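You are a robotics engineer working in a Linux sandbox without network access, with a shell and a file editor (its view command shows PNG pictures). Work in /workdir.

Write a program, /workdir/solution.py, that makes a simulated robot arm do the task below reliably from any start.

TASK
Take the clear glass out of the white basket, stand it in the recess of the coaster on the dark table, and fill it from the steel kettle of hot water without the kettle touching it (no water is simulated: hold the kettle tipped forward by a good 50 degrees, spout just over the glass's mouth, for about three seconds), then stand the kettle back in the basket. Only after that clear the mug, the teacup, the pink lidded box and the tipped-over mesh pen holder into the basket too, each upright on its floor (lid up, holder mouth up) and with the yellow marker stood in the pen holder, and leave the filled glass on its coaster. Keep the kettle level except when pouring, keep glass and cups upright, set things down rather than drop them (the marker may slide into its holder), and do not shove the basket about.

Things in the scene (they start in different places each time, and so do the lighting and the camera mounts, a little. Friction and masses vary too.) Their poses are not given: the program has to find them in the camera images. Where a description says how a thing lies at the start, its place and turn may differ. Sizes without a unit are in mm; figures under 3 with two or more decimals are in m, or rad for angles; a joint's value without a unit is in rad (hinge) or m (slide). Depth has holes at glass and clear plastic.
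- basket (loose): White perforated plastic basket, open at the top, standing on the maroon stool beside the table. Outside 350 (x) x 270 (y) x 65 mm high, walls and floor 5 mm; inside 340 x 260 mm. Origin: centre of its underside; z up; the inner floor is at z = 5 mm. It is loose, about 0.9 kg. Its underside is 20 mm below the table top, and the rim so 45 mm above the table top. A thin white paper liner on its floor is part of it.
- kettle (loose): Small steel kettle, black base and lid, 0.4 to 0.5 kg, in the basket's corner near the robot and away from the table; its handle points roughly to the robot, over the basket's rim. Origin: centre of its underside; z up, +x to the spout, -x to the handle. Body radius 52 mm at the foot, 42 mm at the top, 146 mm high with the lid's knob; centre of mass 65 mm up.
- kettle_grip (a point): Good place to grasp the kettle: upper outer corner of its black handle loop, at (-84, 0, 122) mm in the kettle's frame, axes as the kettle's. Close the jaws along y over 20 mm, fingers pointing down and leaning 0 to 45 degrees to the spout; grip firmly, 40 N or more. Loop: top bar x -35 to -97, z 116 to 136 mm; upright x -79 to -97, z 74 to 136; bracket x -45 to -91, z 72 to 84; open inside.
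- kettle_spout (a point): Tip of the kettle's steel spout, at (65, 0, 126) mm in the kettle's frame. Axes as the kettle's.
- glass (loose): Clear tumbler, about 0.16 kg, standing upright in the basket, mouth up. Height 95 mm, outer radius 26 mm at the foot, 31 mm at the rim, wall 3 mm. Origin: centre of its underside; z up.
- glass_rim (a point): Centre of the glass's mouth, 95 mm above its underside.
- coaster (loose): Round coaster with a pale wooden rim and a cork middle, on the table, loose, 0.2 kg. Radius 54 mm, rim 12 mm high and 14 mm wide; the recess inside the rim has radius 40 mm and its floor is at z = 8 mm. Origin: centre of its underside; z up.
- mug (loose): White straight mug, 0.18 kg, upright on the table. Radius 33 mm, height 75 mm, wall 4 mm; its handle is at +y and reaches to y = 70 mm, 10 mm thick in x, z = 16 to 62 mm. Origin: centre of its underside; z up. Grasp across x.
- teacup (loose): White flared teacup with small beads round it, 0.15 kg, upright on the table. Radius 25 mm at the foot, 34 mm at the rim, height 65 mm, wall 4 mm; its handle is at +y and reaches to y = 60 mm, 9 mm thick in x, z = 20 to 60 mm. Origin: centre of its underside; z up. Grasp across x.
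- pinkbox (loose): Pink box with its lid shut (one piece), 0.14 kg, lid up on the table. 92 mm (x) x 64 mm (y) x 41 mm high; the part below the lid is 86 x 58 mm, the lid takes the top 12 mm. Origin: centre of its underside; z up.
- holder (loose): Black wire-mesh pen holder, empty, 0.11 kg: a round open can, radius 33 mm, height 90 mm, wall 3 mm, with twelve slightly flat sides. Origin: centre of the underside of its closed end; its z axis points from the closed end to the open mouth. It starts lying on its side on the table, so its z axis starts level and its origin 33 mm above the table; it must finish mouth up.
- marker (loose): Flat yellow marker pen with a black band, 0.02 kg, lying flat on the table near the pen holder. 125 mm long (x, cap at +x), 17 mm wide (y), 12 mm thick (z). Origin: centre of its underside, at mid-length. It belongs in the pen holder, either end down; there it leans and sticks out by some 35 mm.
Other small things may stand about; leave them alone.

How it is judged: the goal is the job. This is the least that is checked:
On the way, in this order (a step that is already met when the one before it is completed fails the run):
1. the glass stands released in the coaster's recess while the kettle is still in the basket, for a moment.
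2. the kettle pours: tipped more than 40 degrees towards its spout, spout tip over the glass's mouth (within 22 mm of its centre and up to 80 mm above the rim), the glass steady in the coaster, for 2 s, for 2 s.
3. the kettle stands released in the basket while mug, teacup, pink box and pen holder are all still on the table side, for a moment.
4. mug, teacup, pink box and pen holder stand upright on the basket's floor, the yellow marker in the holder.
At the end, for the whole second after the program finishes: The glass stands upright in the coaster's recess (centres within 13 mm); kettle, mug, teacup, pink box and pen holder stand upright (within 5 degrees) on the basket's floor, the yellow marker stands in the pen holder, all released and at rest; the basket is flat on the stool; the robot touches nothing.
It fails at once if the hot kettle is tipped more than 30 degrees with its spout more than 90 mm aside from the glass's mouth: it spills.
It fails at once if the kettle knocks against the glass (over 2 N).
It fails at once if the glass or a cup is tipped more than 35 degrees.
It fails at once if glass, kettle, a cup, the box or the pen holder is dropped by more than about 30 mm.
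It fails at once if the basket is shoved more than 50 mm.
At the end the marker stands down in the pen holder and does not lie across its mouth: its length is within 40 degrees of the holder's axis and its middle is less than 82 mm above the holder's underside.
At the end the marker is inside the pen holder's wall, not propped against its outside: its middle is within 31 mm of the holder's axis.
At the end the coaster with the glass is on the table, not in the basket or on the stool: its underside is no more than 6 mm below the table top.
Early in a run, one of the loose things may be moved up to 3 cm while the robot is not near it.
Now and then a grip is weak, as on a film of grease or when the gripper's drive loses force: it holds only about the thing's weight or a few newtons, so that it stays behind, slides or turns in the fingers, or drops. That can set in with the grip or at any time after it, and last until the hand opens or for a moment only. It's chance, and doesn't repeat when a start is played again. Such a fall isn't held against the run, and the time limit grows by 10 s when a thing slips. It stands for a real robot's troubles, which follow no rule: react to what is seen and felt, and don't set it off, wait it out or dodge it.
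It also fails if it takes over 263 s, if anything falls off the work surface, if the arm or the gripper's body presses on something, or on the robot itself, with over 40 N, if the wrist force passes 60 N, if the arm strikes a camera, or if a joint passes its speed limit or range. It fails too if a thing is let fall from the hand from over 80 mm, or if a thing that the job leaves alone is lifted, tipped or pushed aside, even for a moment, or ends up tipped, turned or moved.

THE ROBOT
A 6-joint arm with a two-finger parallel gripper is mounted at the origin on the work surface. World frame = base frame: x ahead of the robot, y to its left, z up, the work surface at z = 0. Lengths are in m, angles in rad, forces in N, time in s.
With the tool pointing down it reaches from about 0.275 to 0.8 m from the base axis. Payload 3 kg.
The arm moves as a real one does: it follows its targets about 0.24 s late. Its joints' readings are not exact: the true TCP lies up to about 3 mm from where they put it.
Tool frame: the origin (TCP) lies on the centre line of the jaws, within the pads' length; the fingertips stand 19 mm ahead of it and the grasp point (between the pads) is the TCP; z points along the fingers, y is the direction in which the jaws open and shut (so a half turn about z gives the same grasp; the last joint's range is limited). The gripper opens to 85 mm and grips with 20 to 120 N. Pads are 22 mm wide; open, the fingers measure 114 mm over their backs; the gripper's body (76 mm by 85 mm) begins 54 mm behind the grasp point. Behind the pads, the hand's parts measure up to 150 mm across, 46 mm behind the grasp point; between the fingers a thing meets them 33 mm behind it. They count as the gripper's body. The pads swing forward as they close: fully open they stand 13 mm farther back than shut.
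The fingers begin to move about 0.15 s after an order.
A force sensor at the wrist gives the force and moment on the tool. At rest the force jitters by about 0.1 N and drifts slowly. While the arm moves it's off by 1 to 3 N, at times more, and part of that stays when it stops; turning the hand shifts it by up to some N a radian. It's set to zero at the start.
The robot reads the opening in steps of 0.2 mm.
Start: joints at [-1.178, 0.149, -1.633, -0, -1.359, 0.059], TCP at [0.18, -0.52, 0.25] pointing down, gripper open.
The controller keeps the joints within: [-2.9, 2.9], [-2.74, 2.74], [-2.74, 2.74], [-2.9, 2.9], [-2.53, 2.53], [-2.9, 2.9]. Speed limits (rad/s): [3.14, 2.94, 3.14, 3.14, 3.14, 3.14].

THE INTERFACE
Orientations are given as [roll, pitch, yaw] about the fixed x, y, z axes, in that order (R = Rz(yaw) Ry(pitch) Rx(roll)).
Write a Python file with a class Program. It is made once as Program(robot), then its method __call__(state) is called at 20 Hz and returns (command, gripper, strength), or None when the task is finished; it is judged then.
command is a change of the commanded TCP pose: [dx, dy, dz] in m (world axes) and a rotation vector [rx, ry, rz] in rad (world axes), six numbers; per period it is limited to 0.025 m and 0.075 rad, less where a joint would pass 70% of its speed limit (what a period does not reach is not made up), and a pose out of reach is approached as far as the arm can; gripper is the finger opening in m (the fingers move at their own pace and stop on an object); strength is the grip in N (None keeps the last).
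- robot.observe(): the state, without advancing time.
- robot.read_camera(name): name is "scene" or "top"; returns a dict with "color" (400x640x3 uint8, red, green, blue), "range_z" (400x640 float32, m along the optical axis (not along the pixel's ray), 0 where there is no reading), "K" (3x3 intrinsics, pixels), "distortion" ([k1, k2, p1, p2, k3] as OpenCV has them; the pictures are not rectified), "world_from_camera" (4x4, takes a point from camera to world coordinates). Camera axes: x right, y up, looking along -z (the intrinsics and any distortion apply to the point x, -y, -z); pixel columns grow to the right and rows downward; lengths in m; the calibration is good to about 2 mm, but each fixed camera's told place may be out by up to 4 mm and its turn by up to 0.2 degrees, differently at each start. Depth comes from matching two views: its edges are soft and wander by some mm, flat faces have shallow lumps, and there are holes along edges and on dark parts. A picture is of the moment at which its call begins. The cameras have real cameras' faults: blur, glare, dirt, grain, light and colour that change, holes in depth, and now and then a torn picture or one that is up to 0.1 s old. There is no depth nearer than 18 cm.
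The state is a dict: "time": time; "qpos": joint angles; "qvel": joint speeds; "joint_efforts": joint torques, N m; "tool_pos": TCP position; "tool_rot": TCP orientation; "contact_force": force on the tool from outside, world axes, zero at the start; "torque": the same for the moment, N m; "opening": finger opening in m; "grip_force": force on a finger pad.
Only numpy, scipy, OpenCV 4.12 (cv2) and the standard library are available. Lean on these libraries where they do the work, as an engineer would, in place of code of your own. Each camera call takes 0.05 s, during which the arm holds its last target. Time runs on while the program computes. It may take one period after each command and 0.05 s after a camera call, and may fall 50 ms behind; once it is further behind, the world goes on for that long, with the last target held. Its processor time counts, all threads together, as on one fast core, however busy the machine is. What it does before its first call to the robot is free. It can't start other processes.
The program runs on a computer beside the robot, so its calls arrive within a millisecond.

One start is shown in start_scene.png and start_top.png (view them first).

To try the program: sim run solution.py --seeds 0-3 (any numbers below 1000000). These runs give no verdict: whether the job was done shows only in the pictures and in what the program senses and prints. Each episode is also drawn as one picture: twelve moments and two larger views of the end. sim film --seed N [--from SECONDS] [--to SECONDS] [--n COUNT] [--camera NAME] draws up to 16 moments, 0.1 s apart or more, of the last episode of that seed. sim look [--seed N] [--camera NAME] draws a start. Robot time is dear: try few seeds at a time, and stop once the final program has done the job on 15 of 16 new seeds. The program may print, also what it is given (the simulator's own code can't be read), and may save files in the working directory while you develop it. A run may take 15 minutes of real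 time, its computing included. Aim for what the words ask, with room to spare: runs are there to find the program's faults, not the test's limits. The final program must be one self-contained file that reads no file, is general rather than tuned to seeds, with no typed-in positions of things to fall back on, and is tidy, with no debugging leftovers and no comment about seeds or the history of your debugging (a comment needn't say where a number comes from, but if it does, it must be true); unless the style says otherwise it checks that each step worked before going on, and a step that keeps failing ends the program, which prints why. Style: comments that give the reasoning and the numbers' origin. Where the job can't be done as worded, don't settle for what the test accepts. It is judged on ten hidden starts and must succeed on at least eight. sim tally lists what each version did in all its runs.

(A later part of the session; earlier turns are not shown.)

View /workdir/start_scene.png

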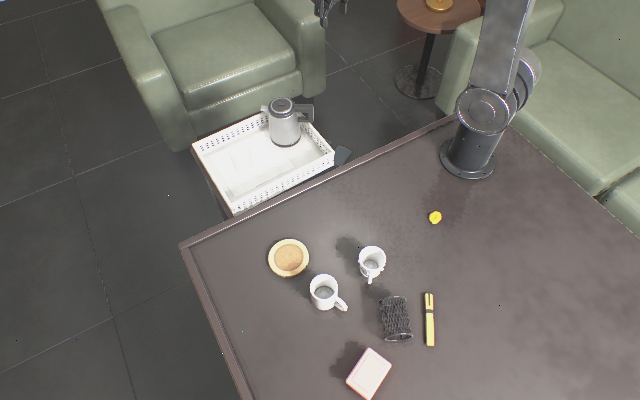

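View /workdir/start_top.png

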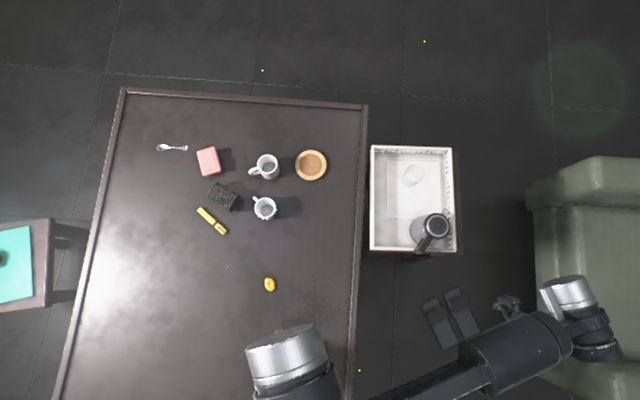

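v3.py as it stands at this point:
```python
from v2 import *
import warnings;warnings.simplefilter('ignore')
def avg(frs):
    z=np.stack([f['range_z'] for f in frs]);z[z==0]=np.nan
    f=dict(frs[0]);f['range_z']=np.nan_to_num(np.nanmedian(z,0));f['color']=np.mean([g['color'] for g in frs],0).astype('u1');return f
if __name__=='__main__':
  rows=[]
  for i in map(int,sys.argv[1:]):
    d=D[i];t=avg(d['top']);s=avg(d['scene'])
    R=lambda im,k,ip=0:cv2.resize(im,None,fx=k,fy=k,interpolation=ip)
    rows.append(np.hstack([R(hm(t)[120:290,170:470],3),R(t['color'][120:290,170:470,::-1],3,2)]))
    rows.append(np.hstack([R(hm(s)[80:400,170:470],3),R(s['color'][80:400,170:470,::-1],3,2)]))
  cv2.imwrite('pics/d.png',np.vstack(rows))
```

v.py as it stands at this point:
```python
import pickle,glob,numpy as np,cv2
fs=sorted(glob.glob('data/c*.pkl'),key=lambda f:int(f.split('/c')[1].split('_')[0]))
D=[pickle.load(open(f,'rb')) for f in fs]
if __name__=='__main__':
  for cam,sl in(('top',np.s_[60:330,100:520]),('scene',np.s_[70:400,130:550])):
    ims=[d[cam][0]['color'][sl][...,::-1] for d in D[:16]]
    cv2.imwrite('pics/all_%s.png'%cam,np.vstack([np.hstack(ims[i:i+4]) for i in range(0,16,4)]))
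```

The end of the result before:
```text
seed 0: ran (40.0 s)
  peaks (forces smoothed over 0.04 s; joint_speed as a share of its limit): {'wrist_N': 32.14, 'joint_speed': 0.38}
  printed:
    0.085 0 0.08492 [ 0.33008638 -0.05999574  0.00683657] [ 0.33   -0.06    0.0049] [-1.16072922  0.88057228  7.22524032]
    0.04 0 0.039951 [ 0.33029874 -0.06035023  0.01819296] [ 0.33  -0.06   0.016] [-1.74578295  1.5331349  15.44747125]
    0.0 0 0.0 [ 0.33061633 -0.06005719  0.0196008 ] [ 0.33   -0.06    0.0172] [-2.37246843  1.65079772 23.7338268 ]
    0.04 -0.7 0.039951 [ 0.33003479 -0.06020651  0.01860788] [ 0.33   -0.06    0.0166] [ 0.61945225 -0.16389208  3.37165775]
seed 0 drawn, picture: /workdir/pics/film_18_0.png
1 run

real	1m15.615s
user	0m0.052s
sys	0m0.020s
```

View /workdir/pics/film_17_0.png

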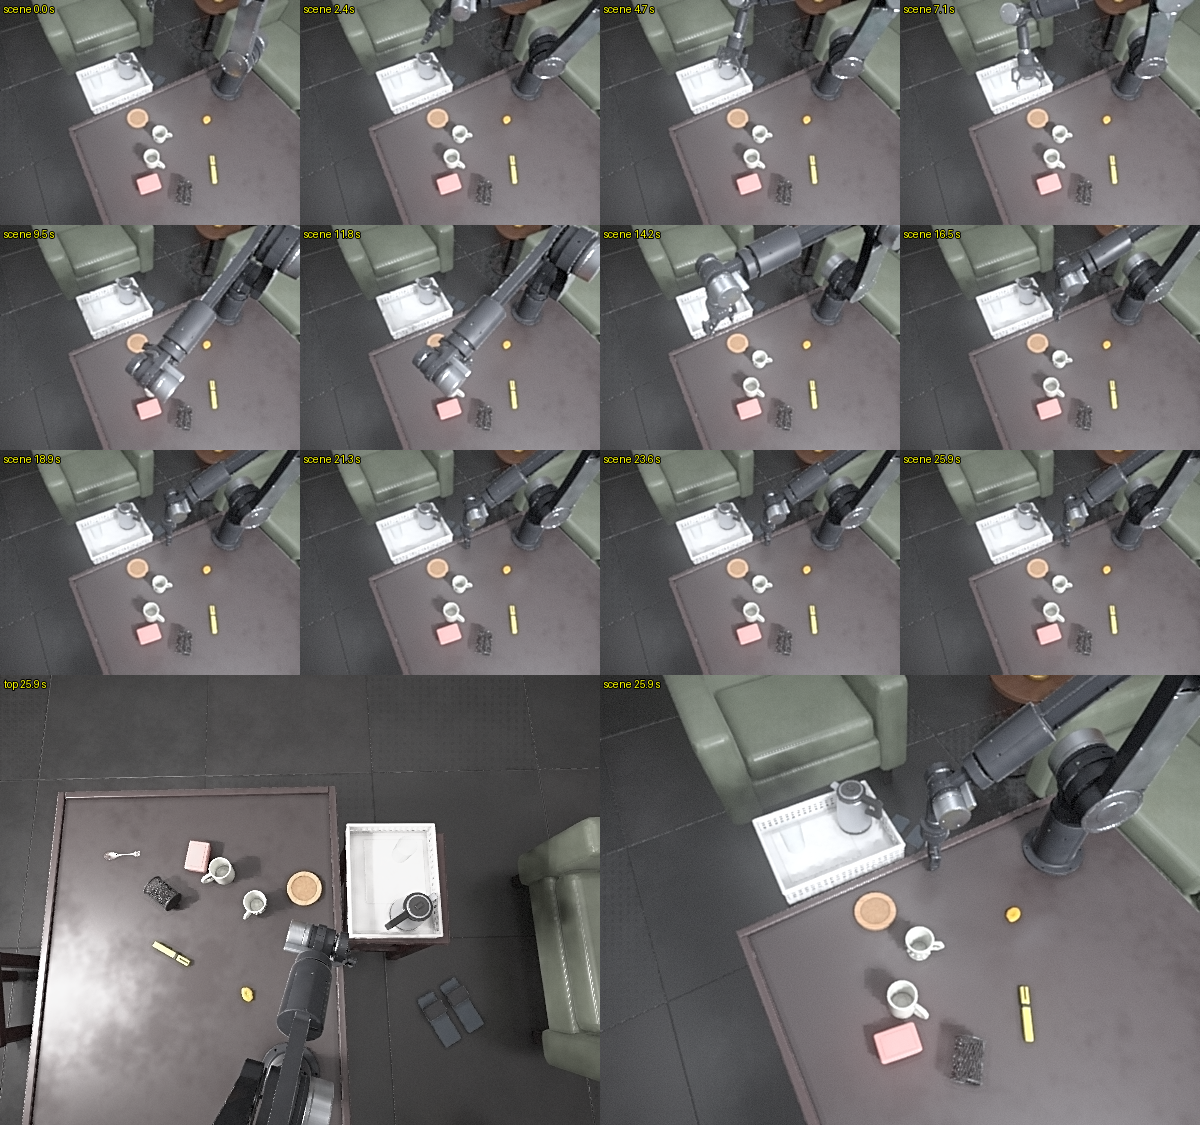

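```bash
cd /workdir; cat > fit.py <<'E'
import pickle,numpy as np,cv2
from scipy.spatial.transform import Rotation as Ro
from scipy.optimize import least_squares
np.set_printoptions(precision=4,suppress=True,linewidth=170)
L,im=pickle.load(open('ex.pkl','rb'))
A=lambda k:np.array([l[k] for l in L])
q,p,R,t=A('qpos'),A('tool_pos'),Ro.from_euler('xyz',A('tool_rot')),A('time')
ax=np.array([[0,0,1],[0,1,0],[0,-1,0],[0,0,1],[0,-1,0],[0,0,1.]])
best=None
for s4 in(1,-1):
 for s6 in(1,-1):
  a=ax.copy();a[3]*=s4;a[5]*=s6
  Rs=[Ro.identity(len(q))]
  for j in range(6): Rs.append(Rs[-1]*Ro.from_rotvec(q[:,j:j+1]*a[j]))
  E=(Rs[-1].inv()*R); e=(E*E.mean().inv()).magnitude().max(); print(s4,s6,e,E.mean().as_euler('xyz'))
  if e<.01:
    cols=[(0,2),(1,0),(1,1),(2,0),(2,2),(3,0),(4,1),(4,2),(5,0),(6,0),(6,1),(6,2)]
    M=np.stack([Rs[i].as_matrix()[:,:,k].ravel() for i,k in cols],1)
    x,*_=np.linalg.lstsq(M,p.ravel());print(list(zip(cols,x.round(4))),abs(M@x-p.ravel()).max())
print(q.min(0),q.max(0))
cp=A('cp');F=A('contact_force');T=A('torque')
from scipy.signal import lfilter
m=slice(0,380)
for nb in(12,):
  X=np.stack([np.roll(cp,k,0)[20:380].ravel()-cp[20:380].ravel() for k in range(1,nb)],1);y=(p-cp)[20:380].ravel()
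  w=np.linalg.solve(X.T@X+1e-8*np.eye(nb-1),X.T@y);print(w,abs(X@w-y).max())
for i in range(0,400,6): print(round(t[i],2),(p-cp)[i]*1e3,F[i].round(2),T[i].round(3))
tag=A('tag')
i=np.where(tag=='touch0_0')[0][-1]
for k in range(i-8,i+10):print(p[k,2].round(5),cp[k,2].round(5),F[k])
print([ (round(t[k],2),L[k]['op'],L[k]['opening']) for k in np.where(A('op')==.04)[0][:16]])
cv2.imwrite('pics/d.png',np.vstack([np.hstack([im[n][c][0]['color'][...,::-1] for c in('top','scene')]) for n in 'abc']))
E
python3 fit.py
```

View /workdir/pics/d.png

```text
1 1 1.172374645163075e-15 [0.     0.     3.1416]
[((0, 2), np.float64(0.283)), ((1, 0), np.float64(0.0)), ((1, 1), np.float64(0.0181)), ((2, 0), np.float64(-0.0)), ((2, 2), np.float64(0.3768)), ((3, 0), np.float64(0.0)), ((4, 1), np.float64(-0.0504)), ((4, 2), np.float64(0.5043)), ((5, 0), np.float64(-0.0)), ((6, 0), np.float64(-0.0)), ((6, 1), np.float64(0.0)), ((6, 2), np.float64(0.2996))] 1.4988010832439613e-15
1 -1 3.118535854749348 [ 0.      0.     -2.5076]
-1 1 1.3519024054996684 [ 0.0178  0.0923 -3.1024]
-1 -1 3.1408972309935246 [ 0.0134 -0.0039 -2.5772]
[-1.1781 -0.3074 -2.4717 -0.1152 -1.9867 -1.8834] [ 0.3925  0.6404 -1.1995  0.7218 -0.7164  1.3524]
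[-0.5155  0.6158 -0.3249  0.4508  0.1642  0.0115  0.4957 -0.7176  1.2273 -1.0822  0.4801] 0.003696569210762793
0.0 [-0.611  -0.3836 -0.0685] [0. 0. 0.] [-0.    -0.001  0.   ]
0.3 [-27.6709 -17.5204  -3.1208] [-0.73 -0.4   0.21] [-0.025  0.037 -0.   ]
0.6 [-57.0781 -36.332   -6.1362] [-1.29 -0.33 -0.18] [0.023 0.058 0.01 ]
0.9 [-71.0722 -45.9001  -7.4554] [-1.3  -0.94 -0.63] [ 0.106  0.123 -0.002]
1.2 [-61.5879 -39.7372  -6.7518] [ 0.44  0.97 -0.86] [0.18  0.202 0.001]
1.5 [-34.1417 -21.6434  -3.4157] [-0.03  0.94 -0.74] [0.238 0.254 0.009]
1.8 [-4.8974 -2.7143  0.0651] [-0.76  0.22 -0.93] [ 0.247  0.31  -0.002]
2.1 [-0.3573 -0.4655  0.4991] [-0.73 -0.17 -0.9 ] [ 0.24   0.325 -0.02 ]
2.4 [-0.0147 -0.3103  0.4875] [-0.78 -0.05 -1.04] [ 0.238  0.32  -0.022]
2.7 [-1.9807 -5.2981  1.5729] [-0.75  0.   -1.17] [ 0.23   0.312 -0.011]
3.0 [ -4.1331 -12.205    4.0146] [-1.16 -1.23 -0.5 ] [ 0.205  0.341 -0.011]
3.3 [ -5.8287 -18.3793   5.9874] [-0.78 -0.76 -1.06] [ 0.185  0.368 -0.02 ]
3.6 [ -9.1371 -25.0849   6.9691] [-1.55 -0.4  -1.76] [ 0.108  0.406 -0.012]
3.9 [-12.89   -28.4481   7.8852] [-1.08 -1.08 -1.59] [ 0.024  0.429 -0.008]
4.2 [-13.7005 -30.0702   8.1178] [-0.75 -1.69 -0.04] [-0.091  0.435  0.001]
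4.5 [-14.4367 -32.042    8.1206] [-1.68 -1.45 -1.34] [-0.236  0.437 -0.018]
4.8 [-13.3114 -30.1008   7.4991] [-1.94 -1.94 -1.31] [-0.297  0.37   0.017]
5.1 [-10.6452 -23.9904   6.1838] [-2.43 -1.54 -1.7 ] [-0.373  0.301  0.018]
5.4 [ -6.5513 -15.0285   4.9543] [-1.96 -1.38 -1.74] [-0.419  0.249  0.032]
5.7 [-1.923  -5.3409  2.1345] [-1.29 -2.22 -0.56] [-0.46   0.203  0.032]
6.0 [-0.0951 -0.5785  0.5861] [-1.06 -1.92 -0.63] [-0.468  0.187  0.028]
6.3 [ 0.035  -0.2769  0.6029] [-1.41 -2.07 -0.91] [-0.459  0.185  0.041]
7.0 [ 0.2386 -1.0923  0.534 ] [-1.36 -1.88 -0.85] [-0.454  0.187  0.018]
7.3 [  2.0194 -11.6301  -0.8495] [-1.68 -2.19 -1.45] [-0.481  0.206  0.056]
7.6 [  5.8941 -25.2495   0.1719] [-1.37 -2.12 -1.16] [-0.431  0.175  0.026]
7.9 [  7.751  -35.3281   0.1443] [-1.5  -1.44  0.19] [-0.347  0.141  0.031]
8.2 [  8.0417 -41.0757  -2.587 ] [-2.54 -1.65 -0.7 ] [-0.264  0.086  0.042]
8.5 [  8.1052 -41.644    1.6773] [-1.89 -1.91  0.2 ] [-0.113 -0.008  0.042]
8.8 [  7.6858 -37.2735   1.8927] [-1.16 -1.47 -0.  ] [ 0.005 -0.091  0.025]
9.1 [  6.0831 -28.1416   1.8549] [-2.27 -1.85  0.66] [ 0.09  -0.206  0.036]
9.4 [  3.4778 -15.3771   1.5389] [-2.45 -1.46  1.55] [ 0.143 -0.242  0.029]
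9.7 [ 0.9034 -3.366   1.0535] [-1.46 -1.23  0.71] [ 0.167 -0.295  0.024]
10.0 [ 0.4675 -1.2672  0.864 ] [-1.61 -1.42  0.97] [ 0.158 -0.293  0.029]
10.3 [ 0.3174 -0.7917  0.7479] [-1.56 -1.59  1.11] [ 0.174 -0.301  0.015]
11.0 [-1.6145  1.9374 -0.583 ] [-1.49 -1.42  0.87] [ 0.16  -0.3    0.022]
11.3 [-7.6578 10.2474 -4.6902] [-2.12 -1.4   1.07] [ 0.173 -0.282 -0.001]
11.6 [-10.6121  12.5339  -7.5764] [-2.04 -1.03  0.95] [ 0.147 -0.288  0.022]
11.9 [-13.7831  16.4161  -9.5664] [-1.26 -1.16  0.56] [ 0.109 -0.289 -0.001]
12.2 [-15.0848  19.4347 -10.3682] [-1.46 -1.19  1.3 ] [ 0.072 -0.262  0.022]
12.5 [-13.4835  21.1018  -8.3623] [-1.75  0.77  0.07] [ 0.044 -0.224  0.007]
12.8 [-13.1946  20.4806  -8.0645] [-1.69  0.27  0.27] [ 0.007 -0.188  0.01 ]
13.1 [-11.5768  18.5242  -6.7291] [-0.49  0.79 -0.2 ] [ 0.001 -0.136  0.002]
13.4 [-9.0421 17.4235 -4.8407] [-0.13  0.26 -0.07] [-0.005 -0.07   0.002]
13.7 [-5.3049 12.5375 -2.1138] [-0.25  0.03 -0.13] [-0.018 -0.035  0.003]
14.0 [-1.1681  6.4692  0.6515] [-0.17  0.58  0.77] [ 0.001 -0.022  0.004]
14.3 [0.0075 0.8568 0.7382] [0.03 0.32 0.09] [0.014 0.003 0.003]
14.6 [ 0.1    -0.0338  0.559 ] [0.05 0.21 0.08] [ 0.011 -0.005  0.002]
14.9 [ 0.5338 -0.083   0.9084] [-0.03  0.06 -0.05] [0.008 0.002 0.002]
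15.2 [19.2097  3.3622 14.5681] [ 0.5  -0.02  0.28] [ 0.004 -0.026  0.005]
15.5 [44.2676  8.0488 33.1221] [ 0.57 -0.17  1.02] [ 0.014 -0.014  0.003]
15.8 [61.8536 11.2669 46.3838] [0.5  0.78 0.43] [ 0.011 -0.012 -0.008]
16.1 [67.0447 12.1453 50.5648] [ 0.37 -0.09  0.02] [0.018 0.004 0.004]
16.4 [58.7862 10.5532 44.6559] [-2.2  -0.95  0.84] [0.003 0.034 0.009]
16.7 [38.8601  6.8807 29.8904] [-1.86  0.65 -0.22] [0.014 0.042 0.011]
17.0 [11.7076  1.9326  9.6248] [-1.46 -0.41 -0.11] [ 0.003  0.064 -0.002]
17.3 [ 1.4036 -0.2097  1.6241] [-1.43 -0.19  0.02] [-0.005  0.037  0.003]
17.6 [ 0.2926 -0.3444  0.6873] [-1.23 -0.4  -0.22] [-0.006  0.05   0.011]
18.3 [-7.4156 -0.3624  8.5655] [-1.11 -0.35 -0.02] [-0.004  0.045 -0.001]
18.6 [-21.257   -1.1529  20.1836] [-2.27  0.49  0.11] [-0.005  0.051  0.018]
18.9 [-5.214  -2.5425  1.9089] [-1.   -0.18 -0.16] [-0.006  0.037  0.007]
19.2 [-0.5331 -0.8215  0.8436] [-1.42 -0.17  0.26] [-0.009  0.047  0.008]
19.5 [-0.0139 -0.3312  1.194 ] [-1.37 -0.16  0.04] [0.01  0.052 0.014]
19.8 [ 0.204  -0.3293  2.2359] [-1.39 -0.01  0.12] [0.006 0.051 0.01 ]
20.1 [ 0.5295 -0.3577  2.5067] [-1.2  -0.25  0.18] [0.007 0.055 0.016]
20.4 [ 0.8908 -0.3901  2.7315] [-1.3  -0.22  0.23] [-0.003  0.053  0.007]
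20.7 [ 1.2644 -0.415   2.9515] [-1.01 -0.14 -0.08] [-0.002  0.035  0.004]
21.0 [ 1.6176 -0.4428  3.1582] [-1.41 -0.22  0.18] [0.006 0.045 0.008]
0.02238 0.0193 [-1.1206 -0.1393  0.275 ]
0.02211 0.019 [-1.2095  0.1626  0.2886]
0.02184 0.0187 [-1.1853 -0.144   0.0509]
0.02157 0.0184 [-1.3297 -0.0824  0.1396]
0.0213 0.0181 [-1.1229 -0.0908  0.2089]
0.02082 0.0178 [-0.9976  0.1021  0.5025]
0.02023 0.0175 [-1.2646 -0.06    0.1257]
0.01971 0.0172 [-0.839   0.0407  2.5808]
0.0196 0.0216 [-3.5744  1.5563 23.7858]
0.01958 0.02179 [-3.498   1.8688 29.3767]
0.01957 0.02235 [-3.44    1.9321 32.2247]
0.01957 0.0232 [-3.6375  2.0395 32.2068]
0.01956 0.02424 [-3.549   2.0633 32.2398]
0.01957 0.02536 [-3.4909  1.9641 32.1977]
0.01957 0.0264 [-3.4462  2.098  32.2785]
0.01967 0.02725 [ 2.4227  0.0525 10.7728]
0.01997 0.02781 [-0.6465 -0.5686  0.6199]
0.02052 0.028 [-0.8679 -0.467   0.2637]
[(np.float64(24.6), 0.04, 0.08492), (np.float64(24.65), 0.04, 0.08492), (np.float64(24.7), 0.04, 0.08492), (np.float64(24.75), 0.04, 0.08492), (np.float64(24.8), 0.04, 0.079516), (np.float64(24.85), 0.04, 0.072761), (np.float64(24.9), 0.04, 0.065813), (np.float64(24.95), 0.04, 0.058672), (np.float64(25.0), 0.04, 0.051145), (np.float64(25.05), 0.04, 0.043425), (np.float64(25.1), 0.04, 0.040144), (np.float64(25.15), 0.04, 0.039951), (np.float64(25.2), 0.04, 0.039951), (np.float64(25.25), 0.04, 0.039951), (np.float64(25.3), 0.04, 0.039951), (np.float64(25.35), 0.04, 0.039951)]
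```

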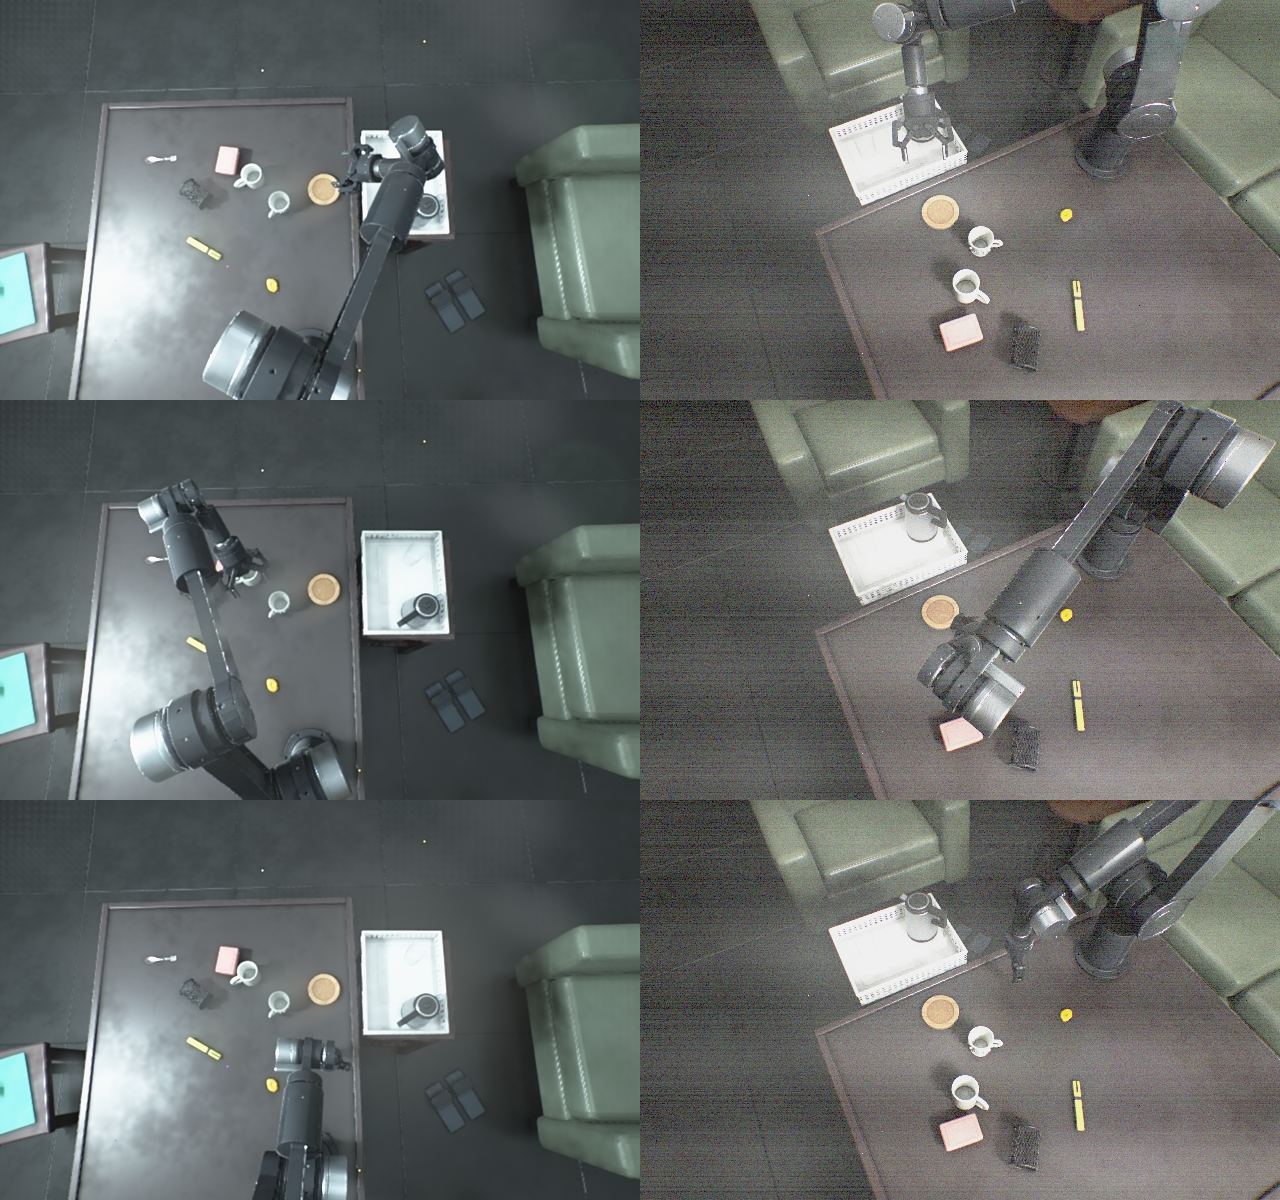

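```bash
cd /workdir; cat > v4.py <<'E'
from v3 import *
np.set_printoptions(precision=1,suppress=True,linewidth=170)
for d in D:
  o=[]
  for c in('top','scene'):
    P=cloud(avg(d[c])).reshape(-1,3);m=(abs(P[:,2])<.016)&(P[:,0]>.15)&(P[:,0]<.68)&(P[:,1]>-.13)&(P[:,1]<.4);Q=P[m]-[.45,.1,0]
    for deg in(1,2):
      A=np.c_[np.ones(len(Q)),Q[:,:2]] if deg==1 else np.c_[np.ones(len(Q)),Q[:,:2],Q[:,:2]**2,Q[:,0]*Q[:,1]]
      k=np.ones(len(Q),bool)
      for _ in range(4): w=np.linalg.lstsq(A[k],Q[k,2])[0];r=Q[:,2]-A@w;k=abs(r)<.004
      if deg==1:o+=[w*1e3,round(r[k].std()*1e3,1)]
      else:o+=[w[3:]*1e3]
  print(*o)
E
python3 v4.py
```

```text
[-0.9  0.6 -1.1] 1.8 [-7.6  0.9 -1.9] [ 2.3 -3.8  1.6] 1.7 [-2.   3.2  4.4]
[-11.3  -0.5   4.8] 1.9 [-4.1 -3.   6.8] [0.3 1.9 1.7] 1.6 [-4.8  8.4  1.4]
[-5.5  1.1  0.4] 1.9 [3.4 3.5 5.4] [ 1.1 -1.8  1.5] 1.7 [-5.6 -4.  -1.6]
[7.9 3.2 0.6] 1.9 [ -3.7 -13.5   3.2] [0.2 0.4 4.2] 1.8 [ 8.8 -5.5  0.9]
[ 0.9 -0.4 -1.6] 1.9 [-10.3  -2.1   1.5] [-3.7  0.9 -2.2] 1.8 [ 0.  -6.   4.3]
[-7.2 -0.1  2. ] 1.9 [ 2.8  2.4 -3.4] [ 1.1 -0.7  0.4] 1.7 [ 6.4 -1.6  1.6]
[-2.3  0.6 -3.4] 1.9 [-7.4 -1.4  1.8] [1.8 2.8 0.9] 1.8 [  0.8 -10.7   1.4]
[3.8 3.9 0.5] 1.9 [ 6.3 -4.7  6.8] [ 1.9 -2.1  1.2] 1.6 [ 1.6 -2.9  6.7]
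[3.1 0.2 0.9] 1.8 [1.6 2.2 4.5] [ 5.1  2.2 -2. ] 1.7 [ 7.4  4.  -2. ]
[10.1  0.1  0.4] 1.9 [-13.1  -9.3  -7. ] [4.4 2.6 1.7] 1.7 [-6.5  7.5  1.5]
[ 3.  -0.5  1.3] 1.8 [-2.5 -0.  -6.7] [4.1 2.8 1.6] 1.7 [-2.7 -0.2 -2.7]
[-7.7  3.3  4.4] 1.9 [-1.7  1.1  8.1] [ 0.4  3.1 -1.5] 1.7 [-1.8 -6.1 -3.1]
[ 3.3 -0.8 -0.2] 1.9 [ 1.3 -1.8 -1.1] [ 0.9 -1.6  1. ] 1.7 [-5.6 -2.9 -5.3]
[ 6.8  3.6 -1.6] 1.9 [1.4 7.9 0.8] [-0.2  2.4 -2. ] 1.7 [-1.3  4.3 -4.8]
[4.3 1.7 0.3] 1.8 [ 4.8 -0.2  2.6] [-8.2  0.3  3.2] 1.7 [-3.9 -6.6  9.7]
[ 7.3 -2.5  2.7] 1.9 [5.8 7.6 1.4] [-3.   1.   3.8] 1.7 [-6.9 -3.1  5.4]
```

```bash
mkdir -p /workdir/src; cd /workdir; cat > src/a_models.py <<'E'
import copy
import itertools

import cv2
import numpy as np
from scipy import ndimage
from scipy.optimize import least_squares
from scipy.spatial.transform import Rotation

cv2.setNumThreads(1)    # all threads' time is charged, so more of them gain nothing

MM = 1e-3
DEG = np.pi / 180

# ------------------------------------------------------------------ geometry

# Heights in the world frame, from the task's description.
FLOOR_Z = -15 * MM      # the basket's inner floor
RECESS_Z = 8 * MM       # the floor of the coaster's recess


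def wrap(angle):
    return (angle + np.pi) % (2 * np.pi) - np.pi


def frame(pos, yaw=0.0, pitch=0.0):
    """4x4 pose with the rotation Rz(yaw) Ry(pitch)."""
    c, s, cp, sp = np.cos(yaw), np.sin(yaw), np.cos(pitch), np.sin(pitch)
    return np.array([[c * cp, -s, c * sp, pos[0]], [s * cp, c, s * sp, pos[1]],
                     [-sp, 0, cp, pos[2]], [0, 0, 0, 1.0]])


def apply(pose, points):
    return points @ pose[:3, :3].T + pose[:3, 3]


def heading(vector):
    return np.arctan2(vector[1], vector[0])


def lean(pose):
    """Angle between a pose's z axis and the vertical."""
    return np.arccos(np.clip(pose[2, 2], -1, 1))


def spaced(a, b, step):
    return np.linspace(a, b, int(np.ceil(np.linalg.norm(np.subtract(b, a)) / step)) + 1)


def revolve(profile, step=1.9):
    """Surface points (m) of a body of revolution; profile is [(radius, z), ...] in mm.

    The default step is below a pixel's footprint (2.4 mm or more), so drawings have no gaps.
    """
    rings = []
    for r, z in np.vstack([spaced(a, b, step) for a, b in itertools.pairwise(profile)]):
        a = np.linspace(0, 2 * np.pi, int(2 * np.pi * r / step) + 1, endpoint=False)
        rings.append(np.c_[r * np.cos(a), r * np.sin(a), np.full(len(a), z)])
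    return np.vstack(rings) * MM


def block(x, y, z, step=1.9):
    """Surface points (m) of a box; x, y, z are (from, to) in mm."""
    grid = np.stack(np.meshgrid(*[spaced(*r, step) for r in (x, y, z)], indexing="ij"), -1)
    shell = np.ones(grid.shape[:3], bool)
    shell[1:-1, 1:-1, 1:-1] = False
    return grid[shell] * MM


def thin_out(points, cell):
    return points[np.unique(np.round(points / cell).astype(int), axis=0, return_index=True)[1]]


class Shape:
    """A thing's surface, and the cue by which the cameras show it best."""

    def __init__(self, cue, *parts, mesh=None):
        self.cue = cue
        self.solid = np.vstack(parts).astype(np.float32)
        self.mesh = mesh        # partly see-through surface
        self.points = self.solid if mesh is None else np.vstack([self.solid, mesh])
        self.coarse = thin_out(self.points, 9 * MM)
        self.middle = (self.points.min(0) + self.points.max(0)) / 2


def cup(foot, rim, height, reach, low, high):
    return Shape("height", revolve([(0, 5), (foot - 4, 5), (rim - 4, height), (rim, height), (foot, 0)]),
                 block((-4, 4), (rim - 2, reach), (high - 7, high)),
                 block((-4, 4), (reach - 7, reach), (low, high)),
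                 block((-4, 4), (foot, reach), (low, low + 7)))


# Sizes are the description's; small details it leaves out (spout, lid, handle bars) are estimates.
SHAPES = {
    "basket": Shape("height", *[block((-175, 175), (y, y + 3), (20, 65), 3) for y in (-134, 131)],
                    *[block((x, x + 3), (-135, 135), (20, 65), 3) for x in (-174, 171)]),
    "kettle": Shape("height", revolve([(52, 0), (42, 130), (36, 138), (11, 139), (10, 146), (0, 146)]),
                    block((-97, -35), (-10, 10), (116, 136)), block((-97, -79), (-10, 10), (74, 136)),
                    block((-91, -45), (-8, 8), (72, 84)), block((40, 65), (-8, 8), (112, 128))),
    "glass": Shape("hole", revolve([(25, 0), (30, 95)])),
    "coaster": Shape("yellow", revolve([(0, 8), (40, 8), (40, 12), (53, 12), (53, 0)])),
    "mug": cup(33, 33, 75, 70, 16, 62),
    "teacup": cup(25, 34, 65, 60, 20, 60),
    "pinkbox": Shape("height", block((-45, 45), (-31, 31), (29, 41)), block((-43, 43), (-29, 29), (0, 29), 3)),
    "holder": Shape("height", revolve([(0, 1), (33, 1), (33, 6)]), revolve([(33, 86), (33, 90), (30, 90)]),
                    mesh=revolve([(32, 6), (32, 86)]).astype(np.float32)),
    "marker": Shape("yellow", block((-62, 62), (-8, 8), (0, 12))),
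}
E
cat > src/b_vision.py <<'E'

# ---------------------------------------------------------------- perception

CAMERAS = ("scene", "top")
WORK_AREA = np.array([[0.15, -0.66], [0.85, 0.50]])     # xy bounds of table and stool, within reach
NOTHING = -1.0          # height drawn where a pixel sees no model point
BLUR_PX = 1.2           # softness of the depth pictures' edges, fitted to recorded pictures
MESH_OPACITY = 0.55     # the mesh's depth reading is a mix of wire and what lies behind it


def blurred(image):
    return cv2.GaussianBlur(image, (0, 0), BLUR_PX)


def grown(mask, pixels):
    return cv2.dilate(mask.astype(np.uint8), np.ones((2 * pixels + 1,) * 2, np.uint8)) > 0


def in_work_area(points):
    return np.all((points[..., :2] > WORK_AREA[0]) & (points[..., :2] < WORK_AREA[1]), -1)


def merge_depth(shots):
    """Per-pixel median of the valid readings (0 if there is none), and how many were valid."""
    stack = np.sort(np.stack([s["range_z"] for s in shots], -1), -1)
    valid = np.count_nonzero(stack, -1)
    n = len(shots)
    picks = np.minimum(np.stack([n - valid + (valid - 1) // 2, n - valid + valid // 2], -1), n - 1)
    return np.take_along_axis(stack, picks, -1).mean(-1), valid


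class Camera:
    """A fixed camera, with its told pose and depth scale corrected on the table top (z = 0)."""

    def __init__(self, shots):
        self.K, self.distortion = shots[0]["K"], shots[0]["distortion"]
        self.pose = shots[0]["world_from_camera"].copy()
        self.size = shots[0]["range_z"].shape
        pixels = np.mgrid[:self.size[0], :self.size[1]][::-1].reshape(2, -1).T.astype(np.float32)
        xy = cv2.undistortPoints(pixels[:, None], self.K, self.distortion).reshape(*self.size, 2)
        rays = np.dstack([xy[..., 0], -xy[..., 1], -np.ones(self.size)])

        depth = merge_depth(shots)[0]
        points = apply(self.pose, (rays * depth[..., None])[::3, ::3].reshape(-1, 3))
        points = points[(abs(points[:, 2]) < 0.02) & (points[:, 0] > 0) & (points[:, 1] > -0.1)]
        basis = np.c_[points[:, :2] - self.pose[:2, 3], np.ones(len(points))]
        level = np.median(points[:, 2])
        slope_x, slope_y, level = least_squares(lambda w: basis @ w - points[:, 2], [0, 0, level], lambda w: basis,
                                                loss="arctan", f_scale=4 * MM).x
        self.pose[:3, :3] = Rotation.from_rotvec([-slope_y, slope_x, 0]).as_matrix() @ self.pose[:3, :3]
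        self.depth_scale = self.pose[2, 3] / (self.pose[2, 3] - level)
        self.rays = (rays @ self.pose[:3, :3].T).astype(np.float32)

    def project(self, pose, points):
        """Pixel column, row and world height of a model's points.

        Written out because cv2.projectPoints, which also works out derivatives, is too slow here.
        """
        to_camera = np.linalg.solve(self.pose, pose)
        rows = np.vstack([to_camera[:3], pose[2]]).astype(np.float32)
        x, y, z, height = rows[:, :3] @ points.T + rows[:, 3:]
        x, y = -x / z, y / z
        k1, k2, _, _, k3 = self.distortion.astype(np.float32)
        r2 = x * x + y * y
        gain = 1 + r2 * (k1 + r2 * (k2 + r2 * k3))
        K = self.K.astype(np.float32)
        return K[0, 0] * gain * x + K[0, 2], K[1, 1] * gain * y + K[1, 2], height

    def window(self, pose, points, border):
        """Slices of the picture round a model."""
        u, v, _ = self.project(pose, points)
        return tuple(slice(int(np.clip(a.min() - border, 0, n - 2)), int(np.clip(a.max() + border, 2, n)))
                     for a, n in zip((v, u), self.size))

    def draw(self, pose, points, window):
        """Height of the model's visible surface. The cameras look down, so highest is nearest."""
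        u, v, height = self.project(pose, points)
        rows, cols = window
        h, w = rows.stop - rows.start + 2, cols.stop - cols.start + 2
        index = (np.clip(v + (1.5 - rows.start), 0, h - 1).astype(np.intp) * w
                 + np.clip(u + (1.5 - cols.start), 0, w - 1).astype(np.intp))
        image = np.full(h * w, NOTHING, np.float32)
        np.maximum.at(image, index, height)
        return image.reshape(h, w)[1:-1, 1:-1]

    def draw_shape(self, shape, pose, window):
        image = self.draw(pose, shape.solid, window)
        if shape.mesh is not None:
            wire = self.draw(pose, shape.mesh, window)
            image = np.where(wire > image, MESH_OPACITY * wire + (1 - MESH_OPACITY) * np.maximum(image, 0), image)
        return image


class View:
    """A few pictures of one camera merged into three cues.

    height: world z of what each pixel sees, cut off below at the table top. Glare leaves it intact.
    hole:   no depth in any picture. The glass is such a hole; other holes come and go.
    yellow: green over blue, for marker and coaster, which are too flat to show well in depth.
    """

    def __init__(self, camera, shots, hand=None):
        self.camera = camera
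        depth, valid = merge_depth(shots)
        self.valid = valid > 0
        self.points = camera.rays * (depth * np.float32(camera.depth_scale))[..., None] \
            + camera.pose[:3, 3].astype(np.float32)
        self.height = np.where(self.valid, self.points[..., 2], np.float32(NOTHING))
        self.near = self.valid & in_work_area(self.points) & (self.height > -0.03)
        tint = sum(s["color"][..., 1].astype(np.float32) - s["color"][..., 2] for s in shots) / len(shots)
        tint = cv2.blur(tint, (2, 2), anchor=(0, 0))
        tint = cv2.blur(tint, (2, 2), anchor=(1, 1)) - np.median(tint[self.near])
        # Recorded pictures: the table's tint stays within 10 levels, yellow and cork are over 30.
        self.cues = {"height": np.maximum(self.height, 0), "hole": (~self.valid).astype(np.float32),
                     "yellow": np.clip((tint - 12) / 18, 0, 1)}
        self.hand = hand        # (pose, points) of the robot's hand, if it may be in the way

    def scenery(self, poses, window):
        """Height picture of the given things."""
        image = np.full(self.height[window].shape, NOTHING, np.float32)
        for name, pose in poses.items():
            image = np.maximum(image, self.camera.draw_shape(SHAPES[name], pose, window))
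        return image


class Match:
    """Compares drawings of one thing, near a given pose, with what the views show there."""

    def __init__(self, name, pose, views, others, border=9):
        self.shape = shape = SHAPES[name]
        self.patches = []
        top = apply(pose, shape.coarse)[:, 2].max()
        for view in views:
            camera = view.camera
            window = camera.window(pose, shape.coarse, border)
            behind = view.scenery({n: p for n, p in others.items() if n != name}, window)
            # Whatever is well above the thing is the arm, and hides it.
            usable = ~grown((view.height[window] > top + 0.04) & (behind < top), 3)
            if view.hand is not None:
                usable &= ~grown(camera.draw(*view.hand, window) > camera.draw(pose, shape.points, window), 2)
            if shape.cue == "height":
                usable &= view.valid[window]
            seen = view.cues[shape.cue][window]
            self.patches.append((camera, window, behind, usable, blurred(seen) if shape.cue == "hole" else seen))

    def residual(self, pose):
        """Seen minus drawn, scaled so that 1 is a gross mismatch; pose None draws no thing."""
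        parts = []
        for camera, window, behind, usable, seen in self.patches:
            drawn = behind if pose is None else camera.draw_shape(self.shape, pose, window)
            if self.shape.cue == "height":
                error = (seen - blurred(np.maximum(np.maximum(drawn, behind), 0))) / (25 * MM)
            else:
                error = seen - blurred((drawn > behind).astype(np.float32))
            parts.append(error[usable])
        error = np.concatenate(parts).astype(float)
        return error / (1 + error ** 2) ** 0.25     # gross mismatches count linearly only

    def cost(self, pose):
        return np.sum(self.residual(pose) ** 2)

    def judge(self, pose):
        """(gain, quality): how much mismatch the thing removes, and that as a share of what it should."""
        empty, full = self.residual(None), self.residual(pose)
        gain = np.sum(empty ** 2 - full ** 2)
        return gain, gain / max(np.sum((empty - full) ** 2), 20.0)

    def refine(self, pose, shifts=np.eye(3)[:2], turns=np.eye(3)[2:], pivot=None, rounds=6):
        """Best pose by shifts along and turns about the given world axes."""
        pivot = apply(pose, self.shape.middle) if pivot is None else pivot
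        lever = np.ptp(self.shape.coarse, axis=0).max() / 2
        step = 2.5 * MM     # about a pixel; a drawing does not change smoothly over less

        def moved(x):
            turn = Rotation.from_rotvec(x[len(shifts):] @ turns * step / lever).as_matrix()
            change = np.eye(4)
            change[:3, :3] = turn
            change[:3, 3] = pivot - turn @ pivot + x[:len(shifts)] @ shifts * step
            return change @ pose

        def jacobian(x):
            return np.stack([self.residual(moved(x + d)) - self.residual(moved(x - d))
                             for d in np.eye(len(x)) / 2], 1)

        start = np.zeros(len(shifts) + len(turns))
        if self.residual(pose).size < 50:
            return pose
        return moved(least_squares(lambda x: self.residual(moved(x)), start, jacobian, x_scale=4.0,
                                   max_nfev=rounds, ftol=2e-3).x)


def centred(name, xy, z, yaw, pitch=0.0):
    """Pose of a thing with its origin at height z and its middle over xy."""
    pose = frame((0, 0, z), yaw, pitch)
    pose[:2, 3] = xy - apply(pose, SHAPES[name].middle)[:2]
    return pose


def resting_poses(name, xy, ground):
    """Ways in which a thing may rest at xy, as starting points for a fit; one list per way."""
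    def turned(count, period=2 * np.pi):
        return np.arange(count) * period / count

    if name in ("glass", "holder"):     # a tapered glass lies with its mouth raised
        radius, pitch = (26 * MM, 87 * DEG) if name == "glass" else (33 * MM, 90 * DEG)
        return [[frame((*xy, ground))]] + [
            [centred(name, xy, ground + radius, yaw + flip, pitch) for yaw in turned(8, np.pi)] for flip in (0, np.pi)]
    yaws = {"coaster": [0], "pinkbox": turned(6, np.pi), "marker": turned(12, np.pi)}.get(name, turned(14))
    return [[frame((*xy, ground), yaw) for yaw in yaws]]


def peaks(points, radius, count):
    """xy of the densest clusters of the given radius among points."""
    cell = 5 * MM
    bins = np.round((WORK_AREA[1] - WORK_AREA[0]) / cell).astype(int)
    taken = (np.histogram2d(*points[:, :2].T, bins, WORK_AREA.T)[0] > 0).astype(np.float32)
    width = 2 * int(radius / cell) + 1
    disc = cv2.getStructuringElement(cv2.MORPH_ELLIPSE, (width, width)).astype(np.float32)
    found = []
    for _ in range(count):
        density = cv2.GaussianBlur(cv2.filter2D(taken, -1, disc), (0, 0), 2)
        i, j = np.unravel_index(density.argmax(), density.shape)
        if density[i, j] < 12:
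            break
        found.append(WORK_AREA[0] + (np.array([i, j]) + 0.5) * cell)
        cv2.circle(taken, (int(j), int(i)), width // 2 + 2, 0, -1)
    return found


class World:
    """The poses of the things, as last seen."""

    GOOD = 0.55     # Match quality: recorded pictures give over 0.7 for the right thing

    def __init__(self):
        self.poses = {}

    def in_basket(self, xy):
        local = apply(np.linalg.inv(self.poses["basket"]), np.r_[xy[:2], 0])
        return abs(local[0]) < 0.17 and abs(local[1]) < 0.13

    def ground(self, name, xy):
        if name == "glass" and "coaster" in self.poses \
                and np.linalg.norm(xy[:2] - self.poses["coaster"][:2, 3]) < 0.025:
            return RECESS_Z
        return FLOOR_Z if self.in_basket(xy) else 0.0

    def find_basket(self, views):
        """The basket is the largest sunken floor; fit its rim from that floor's rectangle."""
        view = views[0]
        sunken = view.near & (abs(view.height - FLOOR_Z) < 7 * MM)
        labels, _ = ndimage.label(ndimage.binary_opening(sunken, iterations=2))
        floor = view.points[labels == 1 + np.bincount(labels.ravel())[1:].argmax()][:, :2]
        centre, size, angle = cv2.minAreaRect(floor * 1000)
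        yaw = wrap(2 * (angle + (90 if size[0] < size[1] else 0)) * DEG) / 2
        pose = frame((*np.multiply(centre, MM), FLOOR_Z - 5 * MM), yaw)
        match = Match("basket", pose, views, {}, border=20)
        offsets = itertools.product((-0.024, -0.012, 0, 0.012, 0.024), repeat=2)
        pose = min((frame((x, y, 0)) @ pose for x, y in offsets), key=match.cost)
        self.poses["basket"] = match.refine(pose, rounds=10)

    def unexplained(self, view, without=()):
        """Height of each pixel above the known things."""
        window = tuple(slice(0, n) for n in view.height.shape)
        known = view.scenery({n: p for n, p in self.poses.items() if n not in without}, window)
        return np.where(view.near, view.height - np.maximum(cv2.dilate(known, np.ones((7, 7))), 0), 0)

    def clues(self, names, views):
        """Places at which something shows the cue that these things share."""
        view, cue = views[0], SHAPES[names[0]].cue
        if cue == "height":
            low = 0.09 if names == ["kettle"] else 0.017
            return peaks(view.points[(self.unexplained(view, names) > low) & (view.height < 0.17)],
                         0.04, len(names) + 2)
        # Holes and colours have no height of their own: cut the rays at the thing's mid-height.
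        level = 0.035 if cue == "hole" else 0.008
        origin, rays = view.camera.pose[:3, 3], view.camera.rays
        mask = view.cues[cue] > 0.5
        if cue == "hole":
            labels, _ = ndimage.label(ndimage.binary_opening(mask, iterations=4))
            rays = np.array([rays[labels == i].mean(0) for i in range(1, labels.max() + 1)]).reshape(-1, 3)
        else:
            rays = rays[mask & view.near]
        points = origin + rays * ((level - origin[2]) / rays[:, 2:])
        points = points[in_work_area(points)]
        if cue == "hole":
            return list(points[:, :2])
        if names == ["marker"]:
            points = points[np.linalg.norm(points[:, :2] - self.poses["coaster"][:2, 3], axis=1) > 0.065]
        return peaks(points, 0.06, 3)

    def fit_at(self, name, xy, views):
        """(gain, quality, pose) of the best way for a thing to rest near xy."""
        ways = resting_poses(name, xy, self.ground(name, xy))
        match = Match(name, ways[0][0], views, self.poses, border=24 if name == "marker" else 16)
        pose = min((match.refine(min(way, key=match.cost), rounds=5) for way in ways), key=match.cost)
        if name in ("mug", "teacup", "kettle", "holder"):
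            # Now that the body is centred, the handle or closed end can be told.
            xy = apply(pose, SHAPES[name].middle)[:2] if name == "holder" else pose[:2, 3]
            again = min(itertools.chain(*resting_poses(name, xy, self.ground(name, xy))), key=match.cost)
            pose = min(pose, match.refine(again, rounds=5), key=match.cost)
        return (*match.judge(pose), pose)

    def search(self, names, views):
        """Look everywhere for things that share a cue; each place goes to the thing that fits it best."""
        for name in names:
            self.poses.pop(name, None)
        fits = [(*self.fit_at(name, xy, views), name) for xy in self.clues(names, views) for name in names]
        options = [[f for f in fits if f[3] == name and f[1] > self.GOOD] + [None] for name in names]

        def worth(choice):
            choice = [f for f in choice if f is not None]
            middles = [apply(f[2], SHAPES[f[3]].middle)[:2] for f in choice]
            if any(np.linalg.norm(a - b) < 0.05 for a, b in itertools.combinations(middles, 2)):
                return -1
            return sum(f[0] for f in choice)

        self.poses.update({f[3]: f[2] for f in max(itertools.product(*options), key=worth) if f is not None})

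    def track(self, name, views):
        """Refit a thing from its last pose; False if it does not match there any more."""
        match = Match(name, self.poses[name], views, self.poses)
        pose = match.refine(self.poses[name])
        if match.judge(pose)[1] < self.GOOD:
            return False
        self.poses[name] = pose
        return True
E
cat > t1.py <<'E'
import os;os.environ['OPENBLAS_NUM_THREADS']='1'
import time,sys
from v import D
exec(open('src/a_models.py').read()+open('src/b_vision.py').read())
np.set_printoptions(precision=1,suppress=True,linewidth=200)
out=[]
for i,d in enumerate(D):
    t=time.process_time()
    cams={c:Camera(d[c]) for c in CAMERAS}; V=[View(cams[c],d[c]) for c in CAMERAS]; t1=time.process_time()
    w=World(); w.find_basket(V)
    for n in(['kettle'],['glass'],['coaster'],['mug','teacup','pinkbox','holder'],['marker']): w.search(n,V)
    print(i,'time %.2f %.2f'%(t1-t,time.process_time()-t1),'missing',set(SHAPES)-set(w.poses))
    for n,p in w.poses.items():
        ps=[];qs=[]
        for v in V:
            m=Match(n,p,[v],w.poses);ps.append(m.refine(p));qs.append(m.judge(ps[-1])[1])
        yw=lambda p:heading(p[:,0])/DEG
        dd=(apply(ps[0],SHAPES[n].middle)-apply(ps[1],SHAPES[n].middle))[:2]*1e3
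        print('   %-8s'%n,p[:3,3]*1e3,'yaw %.0f lean %.0f'%(yw(p),lean(p)/DEG),'q %.2f %.2f'%tuple(qs),'diff',dd,'%.1f'%(yw(ps[0])-yw(ps[1])))
    out.append(w.poses)
import pickle;pickle.dump(out,open('poses.pkl','wb'))
E
python3 t1.py
```

```text
0 time 0.49 2.74 missing {'teacup', 'holder', 'mug'}
   basket   [ 559.2 -328.1  -20. ] yaw -1 lean 0 q 0.58 0.32 diff [-2.2 -2.8] -0.0
   kettle   [ 456.1 -372.2  -15. ] yaw -59 lean 0 q 0.74 0.80 diff [-5.  -0.6] -1.0
   glass    [ 646.9 -366.4  -15. ] yaw -3 lean 0 q 0.93 0.87 diff [-6.2 -3.8] 0.7
   coaster  [540.8 -57.5   0. ] yaw -1 lean 0 q 0.93 0.95 diff [-6.7 -3.6] 13.1
   pinkbox  [645.5 270.    0. ] yaw -9 lean 0 q 0.91 0.73 diff [-5.3 -1.6] -1.2
   marker   [347.3 349.2   0. ] yaw 59 lean 0 q 0.92 1.51 diff [-6.2 -2.9] 0.1
1 time 0.37 2.40 missing {'holder', 'mug'}
   basket   [ 539.7 -322.6  -20. ] yaw 2 lean 0 q 0.62 0.43 diff [-0.7 -0.4] -0.2
   kettle   [ 442.1 -390.6  -15. ] yaw -41 lean 0 q 0.74 0.71 diff [ 1.8 -3.3] -1.0
   glass    [ 583.9 -287.2  -15. ] yaw -2 lean 0 q 0.91 0.80 diff [ 0.8 -0.2] -1.8
   coaster  [490.9 -18.   -0. ] yaw -7 lean 0 q 0.95 0.86 diff [ 1.7 -1.8] 1.1
   teacup   [569.9 376.   -0. ] yaw 64 lean 0 q 0.57 0.73 diff [ 1.7 -3.3] -1.7
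   pinkbox  [511.  148.8   0. ] yaw 141 lean 0 q 0.87 0.64 diff [1.6 0.1] -1.3
   marker   [313.4 359.8   0. ] yaw 81 lean 0 q 0.96 1.60 diff [ 0.8 -3.8] -0.1
2 time 0.37 2.60 missing {'holder', 'mug'}
   basket   [ 560.8 -331.3  -20. ] yaw -5 lean 0 q 0.60 0.41 diff [5.5 1.5] -0.2
   kettle   [ 458.6 -377.6  -15. ] yaw -50 lean 0 q 0.72 0.79 diff [2.2 0.7] -0.6
   glass    [ 616.6 -301.6  -15. ] yaw -2 lean 0 q 0.93 0.82 diff [3.2 0.9] -1.6
   coaster  [594.2  76.6   0. ] yaw -6 lean 0 q 0.86 1.06 diff [1.8 1.8] 2.0
   teacup   [440.2 199.6   0. ] yaw -52 lean 0 q 0.87 0.52 diff [-1.3 -1. ] 1.5
   pinkbox  [631.6 319.1   0. ] yaw 11 lean 0 q 1.01 0.70 diff [3.1 3.4] -0.5
   marker   [415.4 322.    0. ] yaw 72 lean 0 q 0.95 1.60 diff [-0.4  0.5] -0.2
3 time 0.35 2.33 missing {'holder', 'mug'}
   basket   [ 542.6 -327.3  -20. ] yaw -6 lean 0 q 0.64 0.44 diff [-2.9  1.9] -0.2
   kettle   [ 433.2 -369.5  -15. ] yaw -57 lean 0 q 0.79 0.81 diff [-1.9  1.5] 1.1
   glass    [ 595.9 -309.3  -15. ] yaw 2 lean 0 q 0.91 0.84 diff [-3.3  1.5] 7.1
   coaster  [607.5   0.4   0. ] yaw 4 lean 0 q 0.85 1.09 diff [-2.8  0. ] 3.8
   teacup   [623.  151.6   0. ] yaw 22 lean 0 q 0.64 0.60 diff [-2.5 -0.3] 2.8
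   pinkbox  [494.6 106.3   0. ] yaw 30 lean 0 q 0.93 0.85 diff [-1.3  0.6] 0.6
   marker   [327.5 288.8   0. ] yaw 66 lean 0 q 0.93 1.54 diff [-0.7 -0.1] 0.2
4 time 0.35 2.68 missing {'holder', 'mug'}
   basket   [ 525.9 -330.9  -20. ] yaw -2 lean 0 q 0.66 0.33 diff [-0.5  3.8] -0.1
   kettle   [ 424.8 -393.5  -15. ] yaw -47 lean 0 q 0.85 0.80 diff [-0.7  2.5] 0.2
   glass    [ 579.7 -318.3  -15. ] yaw -1 lean 0 q 0.91 0.82 diff [0.6 5.2] -7.6
   coaster  [516.8  11.2   0. ] yaw -1 lean 0 q 0.60 1.06 diff [0.9 3.8] -0.1
   teacup   [647.6 249.4   0. ] yaw -14 lean 0 q 0.54 0.76 diff [-2.   0.8] -1.8
   pinkbox  [469.4 141.6   0. ] yaw 150 lean 0 q 0.85 0.77 diff [-0.8  7.1] 2.5
   marker   [355.2 311.1   0. ] yaw 59 lean 0 q 0.93 1.51 diff [-0.5  0.3] 0.3
5 time 0.36 2.20 missing {'holder', 'mug'}
   basket   [ 547.1 -327.4  -20. ] yaw -5 lean 0 q 0.67 0.34 diff [1.5 1.4] 0.3
   kettle   [ 434.9 -364.9  -15. ] yaw -54 lean 0 q 0.85 0.69 diff [6.7 1.1] -1.9
   glass    [ 604.6 -279.6  -15. ] yaw 0 lean 0 q 0.92 0.81 diff [4.2 1.6] 1.5
   coaster  [537.8  25.6   0. ] yaw 3 lean 0 q 0.96 0.62 diff [3.  5.1] 8.3
   teacup   [619.1 282.4   0. ] yaw -58 lean 0 q 0.59 0.72 diff [0.2 0.1] -0.7
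   pinkbox  [681.3 176.8   0. ] yaw 129 lean 0 q 0.90 0.81 diff [3.6 3.6] -0.6
   marker   [344.4 345.3   0. ] yaw 56 lean 0 q 0.95 1.42 diff [2.4 2.7] 0.4
6 time 0.33 2.57 missing {'holder', 'mug'}
   basket   [ 558.6 -327.   -20. ] yaw -2 lean 0 q 0.65 0.39 diff [ 5.2 -0.4] -0.2
   kettle   [ 456.1 -389.   -15. ] yaw -36 lean 0 q 0.78 0.75 diff [ 4.2 -0.2] 0.1
   glass    [ 574.8 -275.1  -15. ] yaw -7 lean 0 q 0.91 0.84 diff [ 3.8 -1.7] 3.2
   coaster  [574.    2.6   0. ] yaw 13 lean 0 q 0.92 1.04 diff [ 4.2 -2.1] 8.9
   teacup   [453.6  87.8   0. ] yaw -3 lean 0 q 0.93 0.38 diff [ 1.2 -5.1] 1.2
   pinkbox  [578.1 369.3   0. ] yaw 158 lean 0 q 0.84 0.89 diff [ 2.3 -0.9] 0.6
   marker   [344.3 310.5   0. ] yaw 74 lean 0 q 0.86 1.62 diff [ 1.3 -1.2] 0.3
7 time 0.34 2.20 missing {'holder', 'mug'}
   basket   [ 543.6 -320.4  -20. ] yaw 1 lean 0 q 0.62 0.42 diff [2.1 0.1] 0.2
   kettle   [ 446.8 -379.2  -15. ] yaw -50 lean 0 q 0.73 0.73 diff [2.7 1.1] -0.0
   glass    [ 581.  -318.3  -15. ] yaw -4 lean 0 q 0.94 0.79 diff [1.6 2.5] -3.5
   coaster  [534.2  -0.6   0. ] yaw -1 lean 0 q 0.92 1.10 diff [3.4 1.7] -0.6
   teacup   [457.  199.4   0. ] yaw -59 lean 0 q 0.87 0.50 diff [4.1 0.7] 1.1
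   pinkbox  [590.1 194.8   0. ] yaw 152 lean 0 q 0.93 0.82 diff [5.1 1.3] 0.4
   marker   [338.8 290.4   0. ] yaw 73 lean 0 q 0.83 1.60 diff [3.  3.5] 0.7
8 time 0.29 2.46 missing {'holder', 'mug'}
   basket   [ 549.3 -325.7  -20. ] yaw 1 lean 0 q 0.72 0.52 diff [0.3 3.8] -0.1
   kettle   [ 442.4 -386.6  -15. ] yaw -51 lean 0 q 0.73 0.81 diff [2.5 6.3] -0.4
   glass    [ 579.  -348.7  -15. ] yaw 0 lean 0 q 0.92 0.84 diff [0.7 6.1] -3.2
   coaster  [489.4  24.3   0. ] yaw 2 lean 0 q 0.32 0.99 diff [-0.5  9.8] -9.1
   teacup   [457.7 136.6   0. ] yaw -29 lean 0 q 0.84 0.50 diff [0. 0.] 0.0
   pinkbox  [569.8 341.3  -0. ] yaw 154 lean 0 q 0.93 0.73 diff [2.1 3.7] 1.7
   marker   [326.4 299.7   0. ] yaw 66 lean 0 q 0.45 1.55 diff [0.2 0. ] 1.1
Traceback (most recent call last):
  File "/workdir/t1.py", line 11, in <module>
    for n in(['kettle'],['glass'],['coaster'],['mug','teacup','pinkbox','holder'],['marker']): w.search(n,V)
                                                                                               ~~~~~~~~^^^^^
  File "<string>", line 416, in search
  File "<string>", line 397, in clues
KeyError: 'coaster'
```

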